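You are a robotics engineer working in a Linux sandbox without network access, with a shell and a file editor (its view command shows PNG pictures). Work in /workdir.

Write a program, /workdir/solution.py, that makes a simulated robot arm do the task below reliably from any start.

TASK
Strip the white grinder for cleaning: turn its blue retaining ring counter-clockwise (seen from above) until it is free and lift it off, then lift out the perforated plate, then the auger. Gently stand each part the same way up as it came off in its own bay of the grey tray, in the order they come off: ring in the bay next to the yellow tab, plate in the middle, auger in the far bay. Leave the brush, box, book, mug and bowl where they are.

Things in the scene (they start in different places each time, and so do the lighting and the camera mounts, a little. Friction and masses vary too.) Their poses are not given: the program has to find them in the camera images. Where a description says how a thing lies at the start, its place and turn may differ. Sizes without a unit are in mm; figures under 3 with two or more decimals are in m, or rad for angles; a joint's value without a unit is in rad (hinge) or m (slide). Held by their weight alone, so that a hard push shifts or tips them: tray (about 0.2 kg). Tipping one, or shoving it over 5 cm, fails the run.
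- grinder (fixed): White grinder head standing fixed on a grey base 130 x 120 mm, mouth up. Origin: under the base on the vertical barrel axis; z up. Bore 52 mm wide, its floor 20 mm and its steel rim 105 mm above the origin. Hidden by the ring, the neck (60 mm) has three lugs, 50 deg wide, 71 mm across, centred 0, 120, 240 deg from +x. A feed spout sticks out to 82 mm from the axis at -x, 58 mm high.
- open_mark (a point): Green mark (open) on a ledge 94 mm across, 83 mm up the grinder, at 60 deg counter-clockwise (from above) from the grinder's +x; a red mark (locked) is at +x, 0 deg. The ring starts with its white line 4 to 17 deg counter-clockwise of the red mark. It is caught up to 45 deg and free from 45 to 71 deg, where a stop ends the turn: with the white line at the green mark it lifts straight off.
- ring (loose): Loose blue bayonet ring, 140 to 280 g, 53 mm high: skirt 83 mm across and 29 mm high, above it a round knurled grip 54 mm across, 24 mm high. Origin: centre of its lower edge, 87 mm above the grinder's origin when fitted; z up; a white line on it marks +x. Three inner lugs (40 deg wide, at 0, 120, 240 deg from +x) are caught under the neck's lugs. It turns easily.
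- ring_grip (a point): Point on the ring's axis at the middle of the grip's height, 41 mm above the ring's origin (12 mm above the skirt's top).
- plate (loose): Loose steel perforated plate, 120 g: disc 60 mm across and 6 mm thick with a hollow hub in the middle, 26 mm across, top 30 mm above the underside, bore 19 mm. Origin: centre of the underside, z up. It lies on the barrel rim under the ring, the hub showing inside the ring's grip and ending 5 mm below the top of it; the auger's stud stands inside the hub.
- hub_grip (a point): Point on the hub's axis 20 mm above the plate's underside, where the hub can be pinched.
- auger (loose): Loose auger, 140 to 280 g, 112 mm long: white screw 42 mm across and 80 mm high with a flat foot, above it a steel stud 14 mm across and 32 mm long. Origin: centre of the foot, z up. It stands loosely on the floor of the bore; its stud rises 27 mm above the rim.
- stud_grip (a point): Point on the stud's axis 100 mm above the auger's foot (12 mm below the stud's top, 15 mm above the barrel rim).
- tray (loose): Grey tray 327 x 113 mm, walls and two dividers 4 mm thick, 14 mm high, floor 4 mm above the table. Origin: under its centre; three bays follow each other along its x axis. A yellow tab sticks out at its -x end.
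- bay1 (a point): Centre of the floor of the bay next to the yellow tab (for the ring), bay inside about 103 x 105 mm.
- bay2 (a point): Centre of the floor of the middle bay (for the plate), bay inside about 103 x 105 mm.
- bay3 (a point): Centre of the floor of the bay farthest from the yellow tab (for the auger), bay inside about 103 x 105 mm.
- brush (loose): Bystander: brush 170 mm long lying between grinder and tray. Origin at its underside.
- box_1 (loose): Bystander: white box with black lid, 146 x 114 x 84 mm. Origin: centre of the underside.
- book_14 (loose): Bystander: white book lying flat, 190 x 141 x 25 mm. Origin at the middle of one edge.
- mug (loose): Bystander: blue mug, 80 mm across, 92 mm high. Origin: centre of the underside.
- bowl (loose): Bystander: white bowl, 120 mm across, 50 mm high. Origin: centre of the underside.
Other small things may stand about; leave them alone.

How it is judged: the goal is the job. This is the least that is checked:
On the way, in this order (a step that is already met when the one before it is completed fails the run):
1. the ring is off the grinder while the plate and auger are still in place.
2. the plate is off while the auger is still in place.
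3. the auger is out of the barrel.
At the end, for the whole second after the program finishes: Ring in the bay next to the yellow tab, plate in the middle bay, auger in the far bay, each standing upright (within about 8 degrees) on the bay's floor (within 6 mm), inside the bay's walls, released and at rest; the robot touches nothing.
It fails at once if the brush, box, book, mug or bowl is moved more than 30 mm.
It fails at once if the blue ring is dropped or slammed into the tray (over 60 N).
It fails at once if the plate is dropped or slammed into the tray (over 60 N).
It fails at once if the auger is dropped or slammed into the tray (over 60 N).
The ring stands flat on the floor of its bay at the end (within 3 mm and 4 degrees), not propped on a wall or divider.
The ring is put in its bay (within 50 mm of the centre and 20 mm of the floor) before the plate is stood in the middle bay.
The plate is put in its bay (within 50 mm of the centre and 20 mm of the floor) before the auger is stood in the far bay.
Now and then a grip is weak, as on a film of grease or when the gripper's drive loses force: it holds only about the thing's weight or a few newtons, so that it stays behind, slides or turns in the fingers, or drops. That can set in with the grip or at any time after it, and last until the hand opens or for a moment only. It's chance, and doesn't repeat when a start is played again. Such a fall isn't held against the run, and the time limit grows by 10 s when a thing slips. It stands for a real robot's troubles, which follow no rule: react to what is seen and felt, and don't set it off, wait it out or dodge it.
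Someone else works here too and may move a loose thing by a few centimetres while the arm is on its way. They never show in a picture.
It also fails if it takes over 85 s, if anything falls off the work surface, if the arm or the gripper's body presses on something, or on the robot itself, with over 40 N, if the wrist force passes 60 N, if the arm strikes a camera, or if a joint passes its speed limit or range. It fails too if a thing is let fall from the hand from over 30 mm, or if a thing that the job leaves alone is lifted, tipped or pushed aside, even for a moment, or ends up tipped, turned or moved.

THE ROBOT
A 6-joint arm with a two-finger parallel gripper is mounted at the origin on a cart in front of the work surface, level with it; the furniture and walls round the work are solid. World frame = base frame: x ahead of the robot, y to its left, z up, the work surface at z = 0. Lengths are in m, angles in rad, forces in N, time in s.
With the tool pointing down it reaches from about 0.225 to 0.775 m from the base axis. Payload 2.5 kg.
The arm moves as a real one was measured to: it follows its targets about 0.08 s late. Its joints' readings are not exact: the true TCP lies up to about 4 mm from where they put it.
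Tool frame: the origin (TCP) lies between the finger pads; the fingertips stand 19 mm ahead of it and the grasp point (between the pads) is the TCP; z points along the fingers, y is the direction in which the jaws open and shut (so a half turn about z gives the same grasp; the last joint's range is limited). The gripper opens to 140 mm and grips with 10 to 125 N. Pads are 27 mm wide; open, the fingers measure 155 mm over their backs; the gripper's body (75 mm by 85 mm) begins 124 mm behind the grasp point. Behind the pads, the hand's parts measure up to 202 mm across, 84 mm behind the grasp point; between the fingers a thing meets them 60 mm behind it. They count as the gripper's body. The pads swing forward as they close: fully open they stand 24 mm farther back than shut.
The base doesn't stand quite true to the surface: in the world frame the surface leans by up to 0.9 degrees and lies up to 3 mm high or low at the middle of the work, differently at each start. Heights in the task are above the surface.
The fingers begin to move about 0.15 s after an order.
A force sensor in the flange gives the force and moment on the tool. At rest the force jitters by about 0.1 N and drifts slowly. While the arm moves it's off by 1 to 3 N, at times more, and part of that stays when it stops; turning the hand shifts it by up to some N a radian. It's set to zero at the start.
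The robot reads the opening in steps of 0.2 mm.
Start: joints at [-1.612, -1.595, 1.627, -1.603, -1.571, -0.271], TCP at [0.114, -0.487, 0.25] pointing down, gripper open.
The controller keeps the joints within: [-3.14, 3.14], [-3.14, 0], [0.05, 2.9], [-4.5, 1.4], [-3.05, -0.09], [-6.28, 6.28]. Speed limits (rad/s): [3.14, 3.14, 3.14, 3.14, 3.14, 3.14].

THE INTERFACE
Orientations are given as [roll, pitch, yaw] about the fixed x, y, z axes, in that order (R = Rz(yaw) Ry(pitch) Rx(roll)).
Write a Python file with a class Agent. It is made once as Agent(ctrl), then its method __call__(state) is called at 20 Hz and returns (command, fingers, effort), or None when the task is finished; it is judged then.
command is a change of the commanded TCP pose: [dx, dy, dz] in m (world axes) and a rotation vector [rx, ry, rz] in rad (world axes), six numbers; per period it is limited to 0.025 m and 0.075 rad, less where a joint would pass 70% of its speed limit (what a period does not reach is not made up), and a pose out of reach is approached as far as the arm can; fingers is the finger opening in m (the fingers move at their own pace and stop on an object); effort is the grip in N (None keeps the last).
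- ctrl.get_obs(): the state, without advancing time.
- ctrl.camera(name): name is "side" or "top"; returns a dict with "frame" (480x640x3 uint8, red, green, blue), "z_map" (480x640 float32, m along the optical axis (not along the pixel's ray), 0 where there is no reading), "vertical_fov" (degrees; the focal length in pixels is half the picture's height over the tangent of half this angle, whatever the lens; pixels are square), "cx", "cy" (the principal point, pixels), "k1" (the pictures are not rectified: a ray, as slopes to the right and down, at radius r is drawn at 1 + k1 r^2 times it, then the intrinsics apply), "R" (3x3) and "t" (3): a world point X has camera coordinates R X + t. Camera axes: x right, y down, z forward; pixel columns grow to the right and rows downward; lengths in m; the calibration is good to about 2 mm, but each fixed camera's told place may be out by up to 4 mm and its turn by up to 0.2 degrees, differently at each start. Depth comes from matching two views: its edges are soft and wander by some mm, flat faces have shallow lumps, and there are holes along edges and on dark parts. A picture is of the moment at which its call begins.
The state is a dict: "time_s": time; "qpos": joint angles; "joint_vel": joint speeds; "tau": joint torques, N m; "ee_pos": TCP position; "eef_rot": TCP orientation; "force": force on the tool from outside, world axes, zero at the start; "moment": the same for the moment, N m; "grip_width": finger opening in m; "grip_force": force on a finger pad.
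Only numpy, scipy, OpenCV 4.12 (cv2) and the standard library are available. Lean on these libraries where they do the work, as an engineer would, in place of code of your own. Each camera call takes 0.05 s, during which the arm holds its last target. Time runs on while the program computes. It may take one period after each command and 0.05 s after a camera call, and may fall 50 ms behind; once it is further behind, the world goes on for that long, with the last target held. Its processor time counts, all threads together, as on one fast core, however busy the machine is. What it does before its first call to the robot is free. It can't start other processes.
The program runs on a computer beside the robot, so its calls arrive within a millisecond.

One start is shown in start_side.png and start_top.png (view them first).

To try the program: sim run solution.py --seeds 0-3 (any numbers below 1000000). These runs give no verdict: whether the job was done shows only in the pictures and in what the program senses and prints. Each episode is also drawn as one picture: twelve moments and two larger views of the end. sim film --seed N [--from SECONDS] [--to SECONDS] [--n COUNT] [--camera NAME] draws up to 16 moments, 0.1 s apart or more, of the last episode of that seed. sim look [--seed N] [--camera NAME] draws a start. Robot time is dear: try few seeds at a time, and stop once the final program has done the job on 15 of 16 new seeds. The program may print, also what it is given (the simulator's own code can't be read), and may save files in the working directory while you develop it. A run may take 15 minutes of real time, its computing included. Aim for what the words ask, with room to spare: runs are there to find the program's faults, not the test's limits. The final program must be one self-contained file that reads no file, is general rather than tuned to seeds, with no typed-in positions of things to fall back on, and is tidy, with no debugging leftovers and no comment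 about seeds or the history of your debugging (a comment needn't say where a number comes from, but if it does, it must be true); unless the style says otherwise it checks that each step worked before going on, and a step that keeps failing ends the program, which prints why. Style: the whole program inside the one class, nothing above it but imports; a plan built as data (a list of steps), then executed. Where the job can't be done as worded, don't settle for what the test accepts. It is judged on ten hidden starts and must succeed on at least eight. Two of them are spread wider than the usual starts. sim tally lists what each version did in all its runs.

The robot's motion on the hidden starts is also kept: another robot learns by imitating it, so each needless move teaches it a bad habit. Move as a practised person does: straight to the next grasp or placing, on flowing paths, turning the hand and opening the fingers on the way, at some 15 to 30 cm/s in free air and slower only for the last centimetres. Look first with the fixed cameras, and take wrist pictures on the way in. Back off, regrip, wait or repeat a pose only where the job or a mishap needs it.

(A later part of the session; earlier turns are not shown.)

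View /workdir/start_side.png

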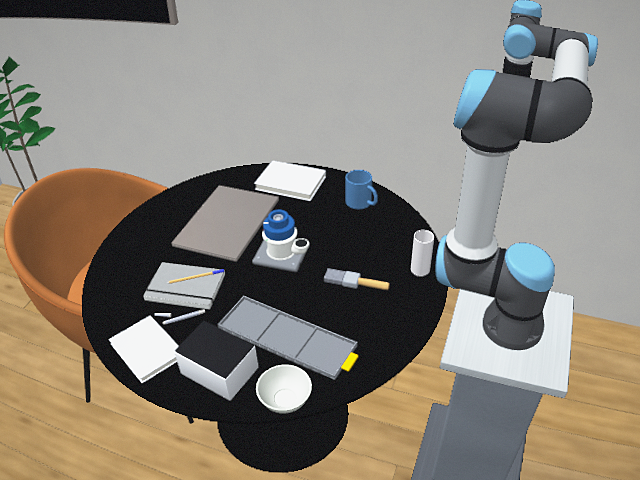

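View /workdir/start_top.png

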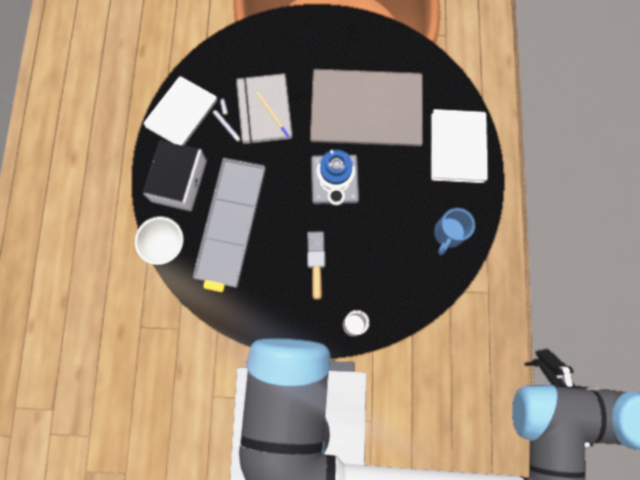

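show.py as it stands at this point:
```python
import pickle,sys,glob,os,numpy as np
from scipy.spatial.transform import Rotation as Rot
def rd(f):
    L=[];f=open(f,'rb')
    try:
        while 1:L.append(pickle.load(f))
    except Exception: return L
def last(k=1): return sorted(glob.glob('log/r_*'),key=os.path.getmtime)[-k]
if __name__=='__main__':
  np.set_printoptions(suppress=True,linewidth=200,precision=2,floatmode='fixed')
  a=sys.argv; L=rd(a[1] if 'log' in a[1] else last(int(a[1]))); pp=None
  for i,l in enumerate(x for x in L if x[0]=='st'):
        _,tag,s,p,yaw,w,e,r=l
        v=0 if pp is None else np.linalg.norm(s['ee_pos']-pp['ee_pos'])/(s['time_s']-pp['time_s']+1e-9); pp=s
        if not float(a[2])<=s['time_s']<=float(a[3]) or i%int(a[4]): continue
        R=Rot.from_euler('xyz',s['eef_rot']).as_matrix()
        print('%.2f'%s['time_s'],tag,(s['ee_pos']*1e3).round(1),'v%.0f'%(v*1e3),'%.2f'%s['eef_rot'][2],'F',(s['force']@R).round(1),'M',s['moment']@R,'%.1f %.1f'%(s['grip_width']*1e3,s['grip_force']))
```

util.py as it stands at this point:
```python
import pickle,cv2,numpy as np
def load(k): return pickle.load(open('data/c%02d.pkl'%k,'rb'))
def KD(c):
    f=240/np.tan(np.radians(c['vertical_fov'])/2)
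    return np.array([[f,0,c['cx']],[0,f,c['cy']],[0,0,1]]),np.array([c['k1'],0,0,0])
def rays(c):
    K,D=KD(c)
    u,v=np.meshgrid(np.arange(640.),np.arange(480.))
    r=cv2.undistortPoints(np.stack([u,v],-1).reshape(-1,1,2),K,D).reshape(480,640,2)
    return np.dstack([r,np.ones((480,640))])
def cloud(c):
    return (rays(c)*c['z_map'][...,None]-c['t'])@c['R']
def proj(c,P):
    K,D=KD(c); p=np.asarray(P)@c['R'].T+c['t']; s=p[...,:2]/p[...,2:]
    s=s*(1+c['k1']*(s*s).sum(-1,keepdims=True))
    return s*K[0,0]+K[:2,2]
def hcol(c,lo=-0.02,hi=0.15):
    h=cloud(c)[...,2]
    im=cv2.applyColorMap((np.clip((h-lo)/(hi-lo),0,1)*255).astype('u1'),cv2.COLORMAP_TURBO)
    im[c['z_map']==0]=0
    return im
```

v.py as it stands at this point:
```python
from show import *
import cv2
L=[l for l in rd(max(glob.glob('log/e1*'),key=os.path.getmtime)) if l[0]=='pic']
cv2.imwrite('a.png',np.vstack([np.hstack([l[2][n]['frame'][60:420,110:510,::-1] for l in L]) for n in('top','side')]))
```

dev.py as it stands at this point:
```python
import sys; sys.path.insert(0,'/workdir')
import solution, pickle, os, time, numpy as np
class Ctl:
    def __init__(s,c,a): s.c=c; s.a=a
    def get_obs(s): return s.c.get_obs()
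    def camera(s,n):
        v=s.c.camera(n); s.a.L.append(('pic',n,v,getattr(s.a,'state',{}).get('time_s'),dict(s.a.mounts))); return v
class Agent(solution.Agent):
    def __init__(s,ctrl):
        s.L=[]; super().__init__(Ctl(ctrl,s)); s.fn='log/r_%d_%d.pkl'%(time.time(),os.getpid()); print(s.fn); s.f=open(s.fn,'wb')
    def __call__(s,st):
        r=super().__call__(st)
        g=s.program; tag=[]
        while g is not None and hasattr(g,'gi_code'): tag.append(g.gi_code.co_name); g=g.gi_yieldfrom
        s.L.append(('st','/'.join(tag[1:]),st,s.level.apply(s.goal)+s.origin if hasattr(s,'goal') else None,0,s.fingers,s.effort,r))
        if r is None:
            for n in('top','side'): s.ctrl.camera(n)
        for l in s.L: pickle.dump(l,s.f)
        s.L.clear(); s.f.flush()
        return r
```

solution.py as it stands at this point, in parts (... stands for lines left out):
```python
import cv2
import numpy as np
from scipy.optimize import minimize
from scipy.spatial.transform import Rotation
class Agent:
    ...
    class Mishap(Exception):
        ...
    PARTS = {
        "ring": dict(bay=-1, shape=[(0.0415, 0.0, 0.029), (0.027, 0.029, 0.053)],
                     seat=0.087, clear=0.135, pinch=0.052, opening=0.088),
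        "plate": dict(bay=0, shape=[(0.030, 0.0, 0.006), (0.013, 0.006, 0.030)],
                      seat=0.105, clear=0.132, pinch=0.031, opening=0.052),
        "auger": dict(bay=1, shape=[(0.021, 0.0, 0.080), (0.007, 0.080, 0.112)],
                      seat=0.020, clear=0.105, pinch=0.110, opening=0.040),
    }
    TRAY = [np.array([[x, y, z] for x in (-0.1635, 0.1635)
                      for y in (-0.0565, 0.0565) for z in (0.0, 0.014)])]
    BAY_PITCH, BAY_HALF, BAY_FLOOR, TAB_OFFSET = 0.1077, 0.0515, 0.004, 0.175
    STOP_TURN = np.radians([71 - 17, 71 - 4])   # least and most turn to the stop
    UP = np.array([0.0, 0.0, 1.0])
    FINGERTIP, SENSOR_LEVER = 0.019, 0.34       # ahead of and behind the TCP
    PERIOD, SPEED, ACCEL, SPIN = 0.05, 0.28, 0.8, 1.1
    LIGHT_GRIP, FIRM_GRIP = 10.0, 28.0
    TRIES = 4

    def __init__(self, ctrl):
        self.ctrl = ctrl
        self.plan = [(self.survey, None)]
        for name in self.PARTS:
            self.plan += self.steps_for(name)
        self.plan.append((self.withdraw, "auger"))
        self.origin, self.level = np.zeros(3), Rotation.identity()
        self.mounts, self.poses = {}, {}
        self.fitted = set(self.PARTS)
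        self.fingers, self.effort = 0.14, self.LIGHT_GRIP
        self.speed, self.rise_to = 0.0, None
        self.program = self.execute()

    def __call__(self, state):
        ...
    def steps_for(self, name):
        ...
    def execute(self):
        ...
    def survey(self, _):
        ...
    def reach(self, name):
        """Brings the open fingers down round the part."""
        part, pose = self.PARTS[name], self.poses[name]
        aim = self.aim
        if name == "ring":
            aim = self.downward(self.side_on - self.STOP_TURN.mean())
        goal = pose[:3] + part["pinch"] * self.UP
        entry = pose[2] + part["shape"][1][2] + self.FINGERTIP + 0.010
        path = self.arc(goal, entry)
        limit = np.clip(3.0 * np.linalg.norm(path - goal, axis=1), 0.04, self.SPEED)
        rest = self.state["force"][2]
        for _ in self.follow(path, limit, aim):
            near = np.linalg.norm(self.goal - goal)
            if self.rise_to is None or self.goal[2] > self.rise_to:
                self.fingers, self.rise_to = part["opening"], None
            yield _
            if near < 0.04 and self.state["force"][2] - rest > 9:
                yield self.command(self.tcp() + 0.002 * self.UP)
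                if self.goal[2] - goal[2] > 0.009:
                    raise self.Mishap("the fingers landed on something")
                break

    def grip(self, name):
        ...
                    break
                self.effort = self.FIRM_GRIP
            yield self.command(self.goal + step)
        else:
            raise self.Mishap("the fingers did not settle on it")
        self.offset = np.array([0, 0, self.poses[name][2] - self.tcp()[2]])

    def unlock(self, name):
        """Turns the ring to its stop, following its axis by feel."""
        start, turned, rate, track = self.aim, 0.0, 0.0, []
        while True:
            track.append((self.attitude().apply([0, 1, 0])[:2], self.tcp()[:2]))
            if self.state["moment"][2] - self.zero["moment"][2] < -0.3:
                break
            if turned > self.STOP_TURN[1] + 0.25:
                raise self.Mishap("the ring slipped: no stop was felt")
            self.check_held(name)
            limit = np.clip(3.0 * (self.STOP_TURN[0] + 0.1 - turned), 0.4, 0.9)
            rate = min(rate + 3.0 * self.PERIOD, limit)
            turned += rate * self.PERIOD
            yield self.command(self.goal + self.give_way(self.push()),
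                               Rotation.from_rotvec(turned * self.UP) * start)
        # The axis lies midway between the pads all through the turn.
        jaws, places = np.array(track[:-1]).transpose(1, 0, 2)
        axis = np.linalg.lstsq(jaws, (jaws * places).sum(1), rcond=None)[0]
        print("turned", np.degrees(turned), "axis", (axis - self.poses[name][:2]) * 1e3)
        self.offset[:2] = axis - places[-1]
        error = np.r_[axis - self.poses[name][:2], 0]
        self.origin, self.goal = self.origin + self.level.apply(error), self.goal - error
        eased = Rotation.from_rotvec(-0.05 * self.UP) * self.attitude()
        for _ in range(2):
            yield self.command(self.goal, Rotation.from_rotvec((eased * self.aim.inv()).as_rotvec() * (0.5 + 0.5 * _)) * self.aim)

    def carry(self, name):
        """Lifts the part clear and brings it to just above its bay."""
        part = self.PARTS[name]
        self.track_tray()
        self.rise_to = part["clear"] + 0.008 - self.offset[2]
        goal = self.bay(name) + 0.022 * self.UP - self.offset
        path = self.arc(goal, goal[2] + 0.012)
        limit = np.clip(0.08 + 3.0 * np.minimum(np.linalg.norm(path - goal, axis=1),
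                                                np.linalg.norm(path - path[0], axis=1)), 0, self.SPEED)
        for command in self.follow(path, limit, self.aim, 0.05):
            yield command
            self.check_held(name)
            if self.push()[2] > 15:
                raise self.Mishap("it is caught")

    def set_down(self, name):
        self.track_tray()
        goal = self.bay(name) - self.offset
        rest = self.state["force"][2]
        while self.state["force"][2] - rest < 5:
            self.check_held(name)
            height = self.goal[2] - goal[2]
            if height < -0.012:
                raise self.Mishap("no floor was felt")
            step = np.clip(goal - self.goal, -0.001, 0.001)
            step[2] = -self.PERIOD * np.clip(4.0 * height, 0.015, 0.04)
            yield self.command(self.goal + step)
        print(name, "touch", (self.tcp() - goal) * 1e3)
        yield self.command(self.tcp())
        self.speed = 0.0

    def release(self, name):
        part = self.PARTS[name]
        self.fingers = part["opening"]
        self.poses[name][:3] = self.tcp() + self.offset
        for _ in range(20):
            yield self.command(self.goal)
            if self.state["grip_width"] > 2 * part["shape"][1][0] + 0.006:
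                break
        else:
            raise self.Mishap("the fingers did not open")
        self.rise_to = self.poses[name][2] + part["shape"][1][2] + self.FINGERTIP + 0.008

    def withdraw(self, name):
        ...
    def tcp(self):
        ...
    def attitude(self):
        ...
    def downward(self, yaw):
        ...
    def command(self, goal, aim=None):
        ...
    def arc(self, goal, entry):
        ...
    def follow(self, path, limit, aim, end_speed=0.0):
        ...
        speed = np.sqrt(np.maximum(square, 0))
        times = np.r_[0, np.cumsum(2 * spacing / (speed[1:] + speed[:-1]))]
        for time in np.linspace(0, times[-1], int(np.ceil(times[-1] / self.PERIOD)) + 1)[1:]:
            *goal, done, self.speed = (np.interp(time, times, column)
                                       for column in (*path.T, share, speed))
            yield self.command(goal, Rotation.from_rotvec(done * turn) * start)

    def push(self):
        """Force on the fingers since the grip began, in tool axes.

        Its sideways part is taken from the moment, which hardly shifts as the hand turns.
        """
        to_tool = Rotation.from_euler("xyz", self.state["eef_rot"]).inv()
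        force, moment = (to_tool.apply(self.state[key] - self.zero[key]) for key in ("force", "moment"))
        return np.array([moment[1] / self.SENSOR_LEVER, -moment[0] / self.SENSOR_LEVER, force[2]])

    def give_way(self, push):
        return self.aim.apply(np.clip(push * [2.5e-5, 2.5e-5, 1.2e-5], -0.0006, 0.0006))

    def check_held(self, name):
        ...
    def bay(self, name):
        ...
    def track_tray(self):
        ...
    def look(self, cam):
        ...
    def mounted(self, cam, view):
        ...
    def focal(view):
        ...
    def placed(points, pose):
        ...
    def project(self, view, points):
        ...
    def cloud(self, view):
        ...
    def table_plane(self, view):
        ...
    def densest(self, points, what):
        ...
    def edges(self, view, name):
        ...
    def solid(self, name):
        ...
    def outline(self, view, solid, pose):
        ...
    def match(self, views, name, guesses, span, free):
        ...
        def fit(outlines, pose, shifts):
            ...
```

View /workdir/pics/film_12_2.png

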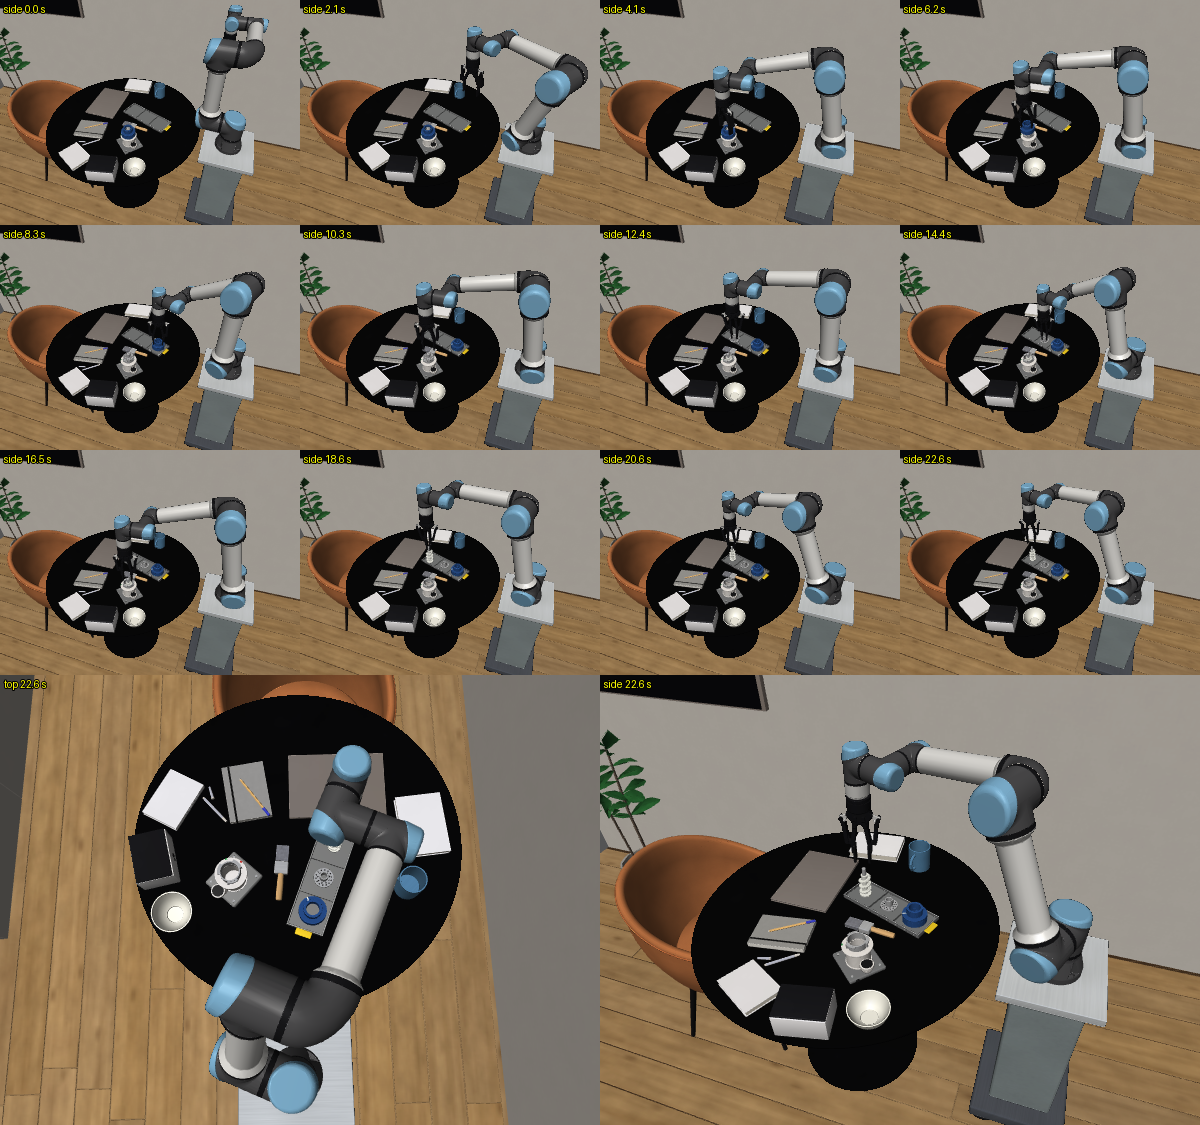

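```bash
cd /workdir; cat > v.py <<'E'
from show import *
from util import *
rows=[]
for f,g in (('1196',(.517,.1729)),('1198',(.5537,-.108)),('1197',(.5679,.1755))):
    L=[l for l in rd('log/r_1799217481_%s.pkl'%f) if l[0]=='pic']
    M=L[-1][4]; r=[]
    for l in (L[0],L[1],L[2],L[-1]):
        c=dict(l[2]); c['R'],c['t']=M[l[1]]
        u,v=proj(c,[*g,.1]).astype(int)
        r.append(cv2.resize(c['frame'][v-35:v+35,u-35:u+35,::-1],None,fx=6,fy=6,interpolation=cv2.INTER_CUBIC))
    # unwrap start
    c=dict(L[0][2]); c['R'],c['t']=M['top']
    import solution
    a=solution.Agent(None); vw=a.mounted.__func__(type('x',(),{'mounts':M}),'top',L[0][2])
    p,_=a.match([vw],'ring',[np.r_[g,.087,0,0,0]],.01,(0,1))
    an=np.radians(np.arange(-180,180,.5))
    def ring(c,p,r,z): 
        uv=proj(c,np.c_[p[0]+r*np.cos(an),p[1]+r*np.sin(an),an*0+z]).astype('f4')
        return cv2.remap(c['frame'].astype('f4'),uv[None],None,cv2.INTER_LINEAR)[0]
    line=np.degrees(an[ring(c,p,.036,.116)[:,0].argmax()])
    s=ring(c,p,.065,.058).mean(1); k=np.cos(an*0); w=np.abs(np.degrees(an))
    from scipy.ndimage import gaussian_filter1d as gf
    t=gf(s,12,mode='wrap')-.5*(np.roll(gf(s,3,mode='wrap'),29)+np.roll(gf(s,3,mode='wrap'),-29))
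    yaw=np.degrees(an[t.argmin()])%360-180
    print(f,'line',line,'grinder',yaw)
    if f!='1196':
        vw=dict(L[-2][2]); vw['R'],vw['t']=M['top']
        gp={'1198':(.38,.23),'1197':(.452,-.052)}[f]
        p,ft=a.match([vw],'ring',[np.r_[gp,.004,0,0,0]],.03,(0,1))
        print('  end line',np.degrees(an[ring(vw,p,.036,.033)[:,0].argmax()]),ft)
    rows.append(np.hstack(r))
cv2.imwrite('a.png',np.vstack(rows))
E
python3 v.py
```

View /workdir/a.png

```text
1196 line -40.0 grinder -46.5
1198 line 74.5 grinder 43.5
  end line 115.0 0.8509471416473389
1197 line -28.0 grinder -38.5
  end line 24.000000000000004 0.8283547163009644
```

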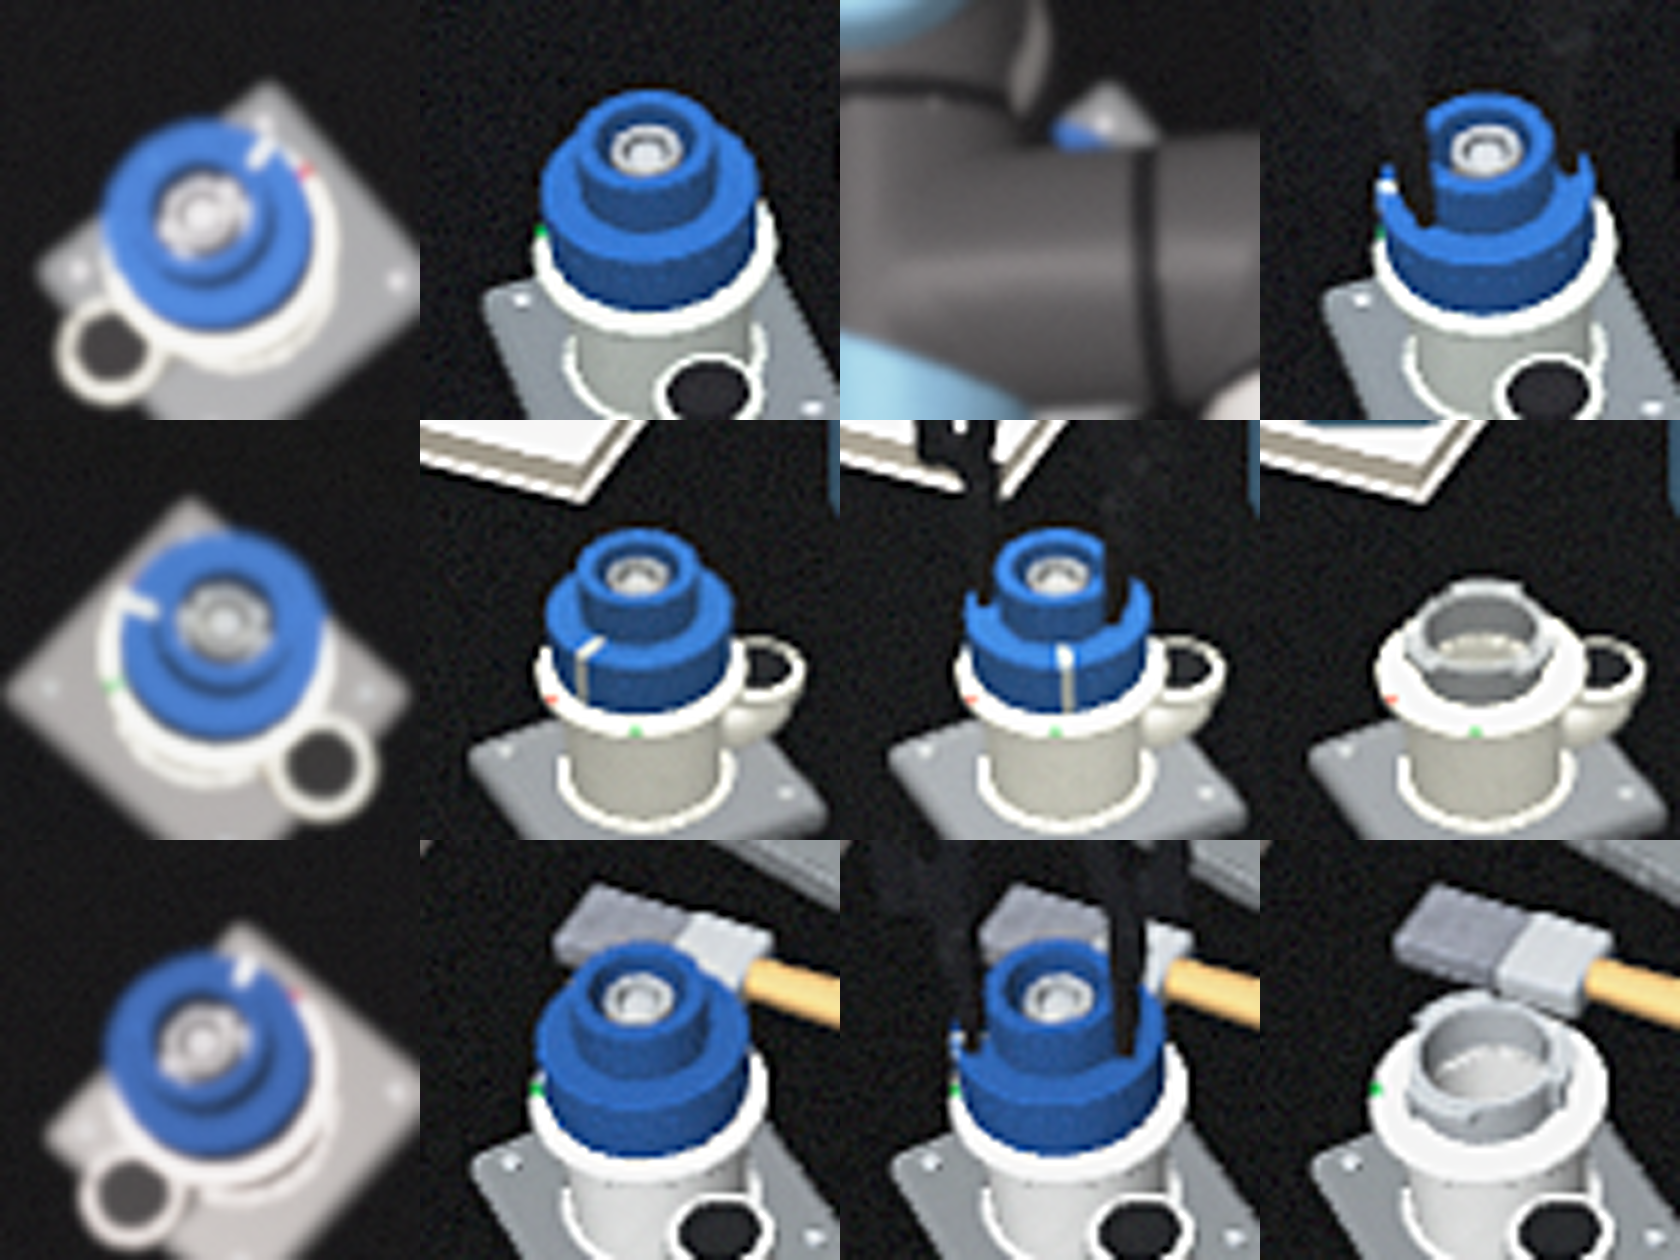

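```bash
cd /workdir; python3 - <<'E'
s=open('solution.py').read()
a=s.index('    def unlock(self'); b=s.index('    def release(self')
s=s[:a]+'''    def unlock(self, name):
        """Turns the ring until its stop is felt, following its axis by feel."""
        start, turned, rate, radius = self.aim, 0.0, 0.0, 0.0
        while self.wrench()[1][2] < 0.2 + 0.015 * np.linalg.norm(self.push()[:2]):
            self.check_held(name)
            if turned > self.FULL_TURN + 0.15:
                raise self.Mishap("the ring slipped in the fingers: no stop was felt")
            self.jaw_lines.append((self.attitude().apply([0, 1, 0])[:2], self.tcp()[:2]))
            rate = min(rate + 3.0 * self.PERIOD, 0.8)
            turned += rate * self.PERIOD
            # A hand that is off the axis must circle it; the side push tells the radius.
            push = self.push()
            radius = np.clip(radius + 2e-3 * push[1] * rate * self.PERIOD, -0.012, 0.012)
            step = self.give_way(push) + self.aim.apply([0, radius * rate * self.PERIOD, 0])
            yield self.command(self.goal + step, Rotation.from_rotvec(turned * self.UP) * start)
        self.locked = False
        eased = Rotation.from_rotvec(-0.06 * self.UP) * self.attitude()
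        yield self.command(self.goal, Rotation.concatenate([self.aim, eased]).mean())
        yield self.command(self.goal, eased)

        # The axis lay midway between the pads throughout, which corrects the cameras.
        jaws, places = np.array(self.jaw_lines).transpose(1, 0, 2)
        misses = (jaws * (places - self.poses[name][:2])).sum(1)
        error = np.r_[np.linalg.solve(jaws.T @ jaws + 0.05 * np.eye(2), jaws.T @ misses), 0]
        print("turned", np.degrees(turned), "axis", error * 1e3, "radius", radius * 1e3)
        self.origin, self.goal = self.origin + self.level.apply(error), self.goal - error
        self.jaw_lines = [(jaw, place - error[:2]) for jaw, place in self.jaw_lines]
        self.offset[:2] = (self.poses[name][:3] - self.goal)[:2]

    def carry(self, name):
        """Lifts the part clear and brings it to just above its bay."""
        part = self.PARTS[name]
        self.track_tray()
        self.rise_to = part["clear"] + 0.008 - self.offset[2]
        goal = self.bay(name) + 0.040 * self.UP - self.offset
        path = self.arc(goal, goal[2] + 0.005)
        limit = np.minimum(0.06 + 3.0 * np.linalg.norm(path - path[0], axis=1), self.SPEED)
        for command in self.follow(path, limit, self.aim, 0.10):
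            yield command
            self.check_held(name)
            if self.push()[2] > 15:
                raise self.Mishap("it is caught")

    def set_down(self, name):
        """Lowers the part until the floor of the bay is felt."""
        self.track_tray()
        goal = self.bay(name) - self.offset
        rest, sideways = self.state["force"][2], np.zeros(2)
        while self.state["force"][2] - rest < 5:
            self.check_held(name)
            miss, height = (goal - self.goal)[:2], self.goal[2] - goal[2]
            if height < -0.025:
                raise self.Mishap("no floor was felt")
            sideways += np.clip(np.clip(5.0 * miss, -0.1, 0.1) - sideways, -0.04, 0.04)
            sink = np.interp(height, [0.003, 0.008, 0.020, 0.040], [0.015, 0.028, 0.032, 0.10])
            if np.linalg.norm(miss) > 0.004:
                sink = np.clip(5.0 * (height - 0.025), 0.0, sink)
            yield self.command(self.goal + self.PERIOD * np.r_[sideways, -sink])
        print(name, "touch", (self.tcp() - goal) * 1e3)
        yield self.command(self.tcp())
        self.speed = 0.0
        self.track_tray()

'''+s[b:]
s=s.replace('''        to_tool = Rotation.from_euler("xyz", self.state["eef_rot"]).inv()
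        force, moment = (to_tool.apply(self.state[key] - self.zero[key]) for key in ("force", "moment"))
''','''        force, moment = self.wrench()
''').replace('''    def push(self):''','''    def wrench(self):
        """Force and moment on the tool since the grip began, in tool axes."""
        to_tool = Rotation.from_euler("xyz", self.state["eef_rot"]).inv()
        return to_tool.apply([self.state[key] - self.zero[key] for key in ("force", "moment")])

    def push(self):''')
s=s.replace('STOP_TURN = np.radians([71 - 17, 71 - 4])   # least and most turn to the stop','FULL_TURN = np.radians(71)').replace('self.STOP_TURN.mean()','0.75 * self.FULL_TURN')
s=s.replace('self.mounts, self.poses = {}, {}','self.mounts, self.poses, self.jaw_lines = {}, {}, []').replace('[2.5e-5, 2.5e-5, 1.2e-5]','[3e-5, 3e-5, 1.2e-5]').replace('np.clip(3.0 * np.linalg.norm(path - goal','np.clip(4.0 * np.linalg.norm(path - goal')
open('solution.py','w').write(s)
E
cat > drop.py <<'E'
import sys; sys.path.insert(0,'/workdir')
import dev, numpy as np, os
class Agent(dev.Agent):
    def execute(s):
        rng=np.random.default_rng()
        s.survey(None)
        for name in s.PARTS:
            try:
                yield from s.reach(name); yield from s.grip(name)
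                if name=='ring':
                    try: yield from s.unlock(name)
                    except s.Mishap as e: print(e)
                p0=s.goal.copy(); d=np.linalg.norm((s.bay(name)-p0)[:2])*rng.uniform(.1,.95)
                for c in s.carry(name):
                    if np.linalg.norm((s.goal-p0)[:2])>d: s.fingers=2*s.PARTS[name]['shape'][1][0]+.002
                    yield c
                    if s.state['grip_force']<1: break
            except s.Mishap as e: print(name,e)
            site=s.tcp(); print('dropped',name,site,s.state['time_s']); s.L.append(('drop',name,site,dict(s.poses),s.tray))
            s.speed=0; s.rise_to=s.goal[2]+.01
            a=np.arctan2(site[1],site[0])-.6; g=np.r_[.42*np.cos(a),.42*np.sin(a),.25]
            yield from s.follow(s.arc(g,.25),.3,s.aim)
            for i in range(3): yield s.command(s.goal)
            s.look('top'); s.look('side'); s.rise_to=None
E
sim run drop.py --seeds 10-13 | grep -v '^    \['
```

```text
seed 10: ran (24.6 s, 0.05 s of it while the program computed)
  peaks (forces smoothed over 0.04 s; joint_speed as a share of its limit): {'wrist_N': 11.86, 'joint_speed': 0.4}
  printed:
    log/r_1799217686_1349.pkl
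    turned 54.57422998621095 axis [-1.91056609 -4.00350283  0.        ] radius 5.9780415552623145
    5.5 tray [-0.2 -1.  -0.5] 0.54
    dropped ring [ 0.43705794 -0.13095575  0.18916187] 7.35
    12.15 tray [-0.1  0.3  7.4] 0.52
    dropped plate [ 0.51113724 -0.23665716  0.13106449] 14.25
    19.6 tray [ 0.3  0.1 -0.9] 0.56
    dropped auger [ 0.55714977 -0.06438503  0.22784261] 21.4
seed 11: ran (19.05 s, 0.05 s of it while the program computed)
  peaks (forces smoothed over 0.04 s; joint_speed as a share of its limit): {'wrist_N': 14.93, 'joint_speed': 0.43}
  printed:
    log/r_1799217686_1350.pkl
    turned 45.406905264117775 axis [-2.55989131 -3.2066895   0.        ] radius 4.068284657353711
    4.85 tray [-0.3  0.2  4.2] 0.57
    dropped ring [ 0.41502654 -0.1053941   0.18676008] 6.2
    10.5 tray [-0.2  0.1  4.6] 0.5
    dropped plate [ 0.45901486 -0.04766712  0.18276524] 11.5
    15.6 tray [ 0.  -0.1  0.4] 0.47
    dropped auger [0.43186572 0.04769486 0.15097867] 16.0
seed 12: ran (21.77 s, 0.07 s of it while the program computed)
  peaks (forces smoothed over 0.04 s; joint_speed as a share of its limit): {'wrist_N': 17.9, 'joint_speed': 0.4}
  printed:
    log/r_1799217686_1352.pkl
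    turned 49.99056762516436 axis [-4.2196654  -2.54133563  0.        ] radius 4.64998808848781
    4.83 tray [ 0.2 -1.1 20.1] 0.78
    dropped ring [0.43024541 0.22146754 0.1314622 ] 7.225
    11.18 tray [ 0.1 -2.1 13.3] 0.78
    dropped plate [0.54076994 0.07041138 0.15955597] 12.825
    16.77 tray [ 0.1 -0.2 -1.4] 0.72
    dropped auger [ 0.59867712 -0.02135262  0.2301331 ] 18.375
seed 13: ran (20.11 s, 0.06 s of it while the program computed)
  peaks (forces smoothed over 0.04 s; joint_speed as a share of its limit): {'wrist_N': 15.11, 'joint_speed': 0.47}; upsets: ['tray was moved 32 mm at 6.3 s']
  printed:
    log/r_1799217686_1351.pkl
    the ring slipped in the fingers: no stop was felt
    5.01 tray [ 0.   0.1 -2.5] 0.89
    dropped ring [0.442312   0.09167886 0.1737664 ] 6.7583
    10.11 tray [-13.9 -19.  -98.9] 0.89
    dropped plate [ 0.49153561 -0.00227531  0.16751163] 11.4083
    14.96 tray [ 2.8  4.1 26.1] 0.81
    dropped auger [0.57989093 0.00678725 0.21240597] 16.7583
seed 10 drawn, picture: /workdir/pics/film_16_10.png
seed 11 drawn, picture: /workdir/pics/film_16_11.png
seed 12 drawn, picture: /workdir/pics/film_16_12.png
seed 13 drawn, picture: /workdir/pics/film_16_13.png
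4 run
```

```bash
cd /workdir; cat > v.py <<'E'
from show import *
from util import *
rows=[]
for f in sys.argv[1:]:
    L=rd(f); r=[]
    for i,l in enumerate(L):
        if l[0]=='drop':
            pics=[p for p in L[i:] if p[0]=='pic'][:2]
            for p in pics:
                c=p[2]; u,v=proj(c,[l[2][0],l[2][1],.02]).astype(int)
                r.append(cv2.resize(c['frame'][v-55:v+55,u-55:u+55,::-1],None,fx=3,fy=3,interpolation=cv2.INTER_CUBIC))
    rows.append(np.hstack(r))
cv2.imwrite('a.png',np.vstack(rows))
E
cp v.py vdrop.py; python3 v.py log/r_1799217686_13{49,50,52,51}.pkl; python3 show.py log/r_1799217686_1351.pkl 2.7 6 2;  python3 show.py log/r_1799217686_1352.pkl 3.2 5.3 1
```

View /workdir/a.png

```text
2.76 grip [ 430.10 -177.10  139.00] v8 -2.25 F [-3.70 -0.00 -0.70] M [ 0.01 -0.03  0.00] 88.1 0.0
2.86 grip [ 430.20 -177.20  139.00] v1 -2.25 F [-3.70 -0.40 -0.90] M [ 0.03 -0.01  0.01] 78.2 0.0
2.96 grip [ 430.00 -177.00  138.90] v5 -2.25 F [ -6.80  19.80 -19.60] M [-7.05 -0.86  0.06] 54.1 9.5
3.06 grip [ 429.40 -176.40  139.10] v4 -2.25 F [-4.00  5.30 -4.70] M [-2.06 -0.08 -0.03] 53.4 9.6
3.16 unlock [ 429.30 -176.30  139.30] v4 -2.25 F [-4.20  1.70 -1.30] M [-0.59 -0.06 -0.01] 52.0 28.9
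3.26 unlock [ 429.20 -176.20  139.30] v2 -2.25 F [-3.50  0.40 -0.60] M [-0.28 -0.02  0.02] 53.4 7.3
3.36 unlock [ 429.10 -176.20  139.30] v1 -2.21 F [-3.90  1.10 -0.40] M [-0.40 -0.03  0.02] 53.6 5.8
3.46 unlock [ 429.00 -176.10  139.20] v1 -2.15 F [-3.40  1.40 -0.60] M [-0.52 -0.03  0.01] 53.4 3.3
3.56 unlock [ 428.90 -176.00  139.20] v2 -2.08 F [-3.00  1.20 -0.40] M [-0.69 -0.03  0.03] 52.9 5.2
3.66 unlock [ 428.80 -176.00  139.20] v1 -2.00 F [-3.10  0.60 -0.90] M [-0.62 -0.01  0.07] 52.9 6.2
3.76 unlock [ 428.40 -175.90  139.10] v4 -1.92 F [-2.90  3.50 -0.30] M [-1.08 -0.04  0.08] 52.9 7.6
3.86 unlock [ 428.10 -175.80  139.10] v3 -1.84 F [-2.00  3.40  0.00] M [-1.26 -0.10  0.07] 52.9 8.0
3.96 unlock [ 427.80 -175.70  139.10] v3 -1.76 F [-1.80  2.00 -0.50] M [-0.89 -0.05  0.07] 52.9 6.6
4.06 unlock [ 427.60 -175.70  139.10] v2 -1.68 F [-1.00  0.20  0.40] M [-0.26  0.03  0.02] 52.9 5.1
4.16 unlock [ 427.40 -175.70  139.20] v2 -1.60 F [-1.60 -1.20 -0.10] M [-0.11 -0.12  0.03] 52.9 4.8
4.26 unlock [ 427.10 -175.70  139.20] v3 -1.52 F [-0.60 -0.90 -0.60] M [-0.11 -0.08  0.05] 52.9 5.4
4.36 unlock [ 426.90 -175.70  139.20] v3 -1.44 F [-1.10  0.20 -0.60] M [-0.20 -0.10  0.04] 52.9 6.1
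4.46 unlock [ 426.60 -175.70  139.20] v3 -1.36 F [ 0.30 -0.10 -0.80] M [-0.06 -0.10  0.03] 52.9 6.1
4.56 unlock [ 426.40 -175.70  139.20] v3 -1.28 F [-0.10 -0.60 -1.40] M [-0.07 -0.13  0.04] 52.9 6.2
4.66 unlock [ 426.10 -175.80  139.20] v3 -1.20 F [-0.20  0.80  0.70] M [-0.39  0.01  0.06] 52.9 6.3
4.76 unlock [ 425.70 -176.00  139.20] v3 -1.12 F [ 0.40  0.70 -0.20] M [-0.30  0.01  0.09] 52.9 10.9
4.86 unlock [ 425.50 -176.10  139.20] v2 -1.04 F [-0.10 -0.40 -0.10] M [0.01 0.02 0.05] 53.6 6.2
4.96 unlock [ 425.30 -176.20  139.20] v2 -0.96 F [ 1.00 -0.50 -0.40] M [0.15 0.01 0.01] 53.6 5.5
5.11  [ 425.00 -176.40  139.20] v2 -0.87 F [1.60 0.40 0.40] M [-0.03  0.00 -0.03] 53.1 4.0
5.21  [ 424.90 -176.30  142.10] v39 -0.86 F [ 0.90 -0.10  1.00] M [-0.02  0.02 -0.01] 52.9 6.1
5.31  [ 424.90 -176.30  149.10] v80 -0.86 F [ 1.30 -0.20  2.80] M [-0.02  0.00 -0.02] 51.1 34.8
5.41  [ 424.90 -176.40  159.50] v111 -0.86 F [1.30 0.90 3.60] M [-0.02  0.01 -0.02] 51.1 34.8
5.51  [ 425.00 -176.50  173.30] v149 -0.86 F [ 1.10 -0.00  2.80] M [-0.01  0.02 -0.00] 51.1 34.8
5.61  [ 425.30 -176.60  189.30] v155 -0.86 F [0.80 0.30 0.60] M [-0.03  0.03 -0.01] 51.1 34.8
5.71  [ 425.60 -173.40  200.20] v108 -0.86 F [3.00 1.30 2.30] M [-0.24  0.25  0.01] 51.1 34.8
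5.81  [ 426.40 -160.20  206.50] v167 -0.86 F [1.80 1.20 1.50] M [-0.20  0.19 -0.01] 51.1 34.8
5.91  [ 427.90 -137.90  209.80] v245 -0.86 F [0.90 2.00 0.50] M [-0.11  0.11 -0.03] 51.1 34.8
3.23 grip [ 563.30 -208.20  140.90] v0 -2.16 F [-0.80  0.80 -0.10] M [ 0.01  0.06 -0.02] 65.8 0.0
3.27 grip [ 563.10 -208.00  140.90] v6 -2.16 F [ -1.10  22.60 -13.00] M [-7.14 -0.32  0.04] 54.5 9.4
3.33 grip [ 562.30 -207.40  140.90] v21 -2.16 F [ -0.70  16.20 -11.30] M [-5.24  0.16 -0.01] 52.9 8.9
3.38 grip [ 562.10 -207.20  141.00] v4 -2.16 F [-0.60  9.70 -4.90] M [-3.18  0.04  0.01] 52.7 9.5
3.42 grip [ 562.00 -207.10  141.00] v4 -2.16 F [-1.30  6.10 -1.40] M [-1.86 -0.08  0.02] 52.7 9.9
3.48 grip [ 561.90 -207.00  141.10] v3 -2.16 F [-1.40  4.40 -0.00] M [-1.15 -0.13  0.01] 52.7 10.0
3.52 unlock [ 561.80 -207.00  141.20] v3 -2.16 F [-1.50  4.00 -1.60] M [-1.02 -0.12  0.01] 51.8 29.3
3.58 unlock [ 561.80 -207.00  141.20] v1 -2.16 F [-1.70  3.60 -1.60] M [-0.85 -0.18  0.02] 51.8 29.3
3.62 unlock [ 561.70 -206.90  141.20] v2 -2.15 F [-1.70  3.20 -1.20] M [-0.82 -0.18  0.03] 51.8 29.3
3.67 unlock [ 561.70 -206.80  141.20] v2 -2.14 F [-2.20  3.40 -1.90] M [-1.01 -0.24  0.03] 51.8 29.3
3.73 unlock [ 561.60 -206.70  141.20] v3 -2.12 F [-2.10  4.00 -1.90] M [-1.37 -0.39  0.04] 51.8 29.3
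3.77 unlock [ 561.40 -206.60  141.20] v4 -2.09 F [-2.10  5.70 -2.50] M [-1.69 -0.43  0.04] 51.8 29.4
3.83 unlock [ 561.30 -206.40  141.20] v4 -2.06 F [-2.30  6.60 -2.20] M [-1.88 -0.51  0.07] 51.8 29.4
3.88 unlock [ 561.10 -206.30  141.20] v5 -2.02 F [-3.20  5.70 -2.30] M [-1.93 -0.49  0.04] 51.8 29.4
3.92 unlock [ 560.90 -206.20  141.30] v4 -1.98 F [-2.90  6.60 -1.90] M [-1.76 -0.47  0.06] 51.8 29.4
3.98 unlock [ 560.70 -206.10  141.30] v4 -1.94 F [-2.20  4.70 -2.20] M [-1.56 -0.40  0.05] 51.8 29.3
4.03 unlock [ 560.50 -206.00  141.30] v4 -1.90 F [-2.50  4.10 -1.30] M [-1.18 -0.31  0.04] 51.8 29.3
4.08 unlock [ 560.40 -206.00  141.30] v3 -1.86 F [-2.20  3.20 -0.70] M [-0.71 -0.21 -0.00] 51.8 29.2
4.12 unlock [ 560.20 -205.90  141.30] v3 -1.82 F [-2.50  2.20  0.20] M [-0.49 -0.46  0.02] 51.8 29.2
4.17 unlock [ 560.10 -205.80  141.30] v4 -1.78 F [-2.30  2.60 -0.60] M [-0.51 -0.53  0.01] 51.8 29.2
4.22 unlock [ 559.90 -205.70  141.30] v4 -1.74 F [-2.30  2.50 -0.20] M [-0.57 -0.47  0.01] 51.8 29.2
4.28 unlock [ 559.70 -205.70  141.30] v4 -1.70 F [-1.90  2.10  0.10] M [-0.59 -0.36  0.00] 51.8 29.2
4.33 unlock [ 559.50 -205.70  141.30] v4 -1.66 F [-2.20  1.90  0.40] M [-0.58 -0.27  0.02] 51.8 29.2
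4.38 unlock [ 559.30 -205.60  141.30] v4 -1.62 F [-1.70  1.90  0.00] M [-0.63 -0.23  0.02] 51.8 29.2
4.42 unlock [ 559.10 -205.60  141.30] v4 -1.58 F [-1.60  2.60 -0.80] M [-0.67 -0.36  0.05] 51.8 29.2
4.47 unlock [ 558.90 -205.60  141.30] v4 -1.54 F [-2.10  2.20 -1.00] M [-0.72 -0.44 -0.00] 51.8 29.2
4.53 unlock [ 558.70 -205.50  141.30] v4 -1.50 F [-1.70  2.00 -0.90] M [-0.55 -0.47  0.02] 51.8 29.2
4.58 unlock [ 558.50 -205.50  141.30] v4 -1.46 F [-1.30  1.50 -0.80] M [-0.41 -0.41  0.02] 51.8 29.2
4.62 unlock [ 558.30 -205.50  141.40] v4 -1.42 F [-1.50  1.50  0.40] M [-0.25 -0.28  0.01] 51.8 29.2
4.67 unlock [ 558.10 -205.50  141.40] v4 -1.38 F [-1.40  0.40  0.60] M [-0.07 -0.14 -0.01] 51.8 29.2
4.72 unlock [ 557.60 -205.70  141.30] v11 -1.34 F [-1.80  7.30 -1.60] M [-2.49 -0.79  0.62] 51.8 29.4
4.78 unlock [ 556.80 -205.50  141.20] v16 -1.31 F [-7.70  9.60 -8.00] M [-3.74 -2.35  1.15] 51.8 29.8
4.83  [ 556.90 -205.50  141.30] v2 -1.34 F [-0.10  2.40 -1.40] M [-0.76 -0.35  0.08] 51.8 29.3
4.92  [ 557.50 -205.60  141.40] v7 -1.39 F [-0.40  0.60  2.70] M [0.04 0.02 0.01] 51.8 29.1
4.97  [ 557.40 -205.50  142.20] v16 -1.40 F [-0.50  0.50  2.90] M [-0.01  0.01 -0.00] 51.8 29.1
5.03  [ 557.40 -205.50  144.20] v39 -1.40 F [-0.60  0.50  3.20] M [0.01 0.02 0.00] 51.8 29.1
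5.08  [ 557.30 -205.50  147.40] v64 -1.40 F [0.10 0.80 3.60] M [-0.00 -0.00  0.01] 51.8 29.1
5.12  [ 557.30 -205.50  151.50] v83 -1.40 F [0.20 1.20 3.40] M [ 0.00 -0.00  0.00] 51.8 29.1
5.17  [ 557.30 -205.50  156.50] v98 -1.40 F [-1.50  0.70  3.00] M [-0.01  0.00 -0.00] 51.8 29.1
5.22  [ 557.20 -205.40  162.20] v114 -1.40 F [-1.00  1.00  3.10] M [-0.00  0.03 -0.02] 51.8 29.1
5.28  [ 557.10 -205.40  168.80] v132 -1.40 F [-0.40  0.20  3.30] M [ 0.00  0.02 -0.01] 51.8 29.1
```

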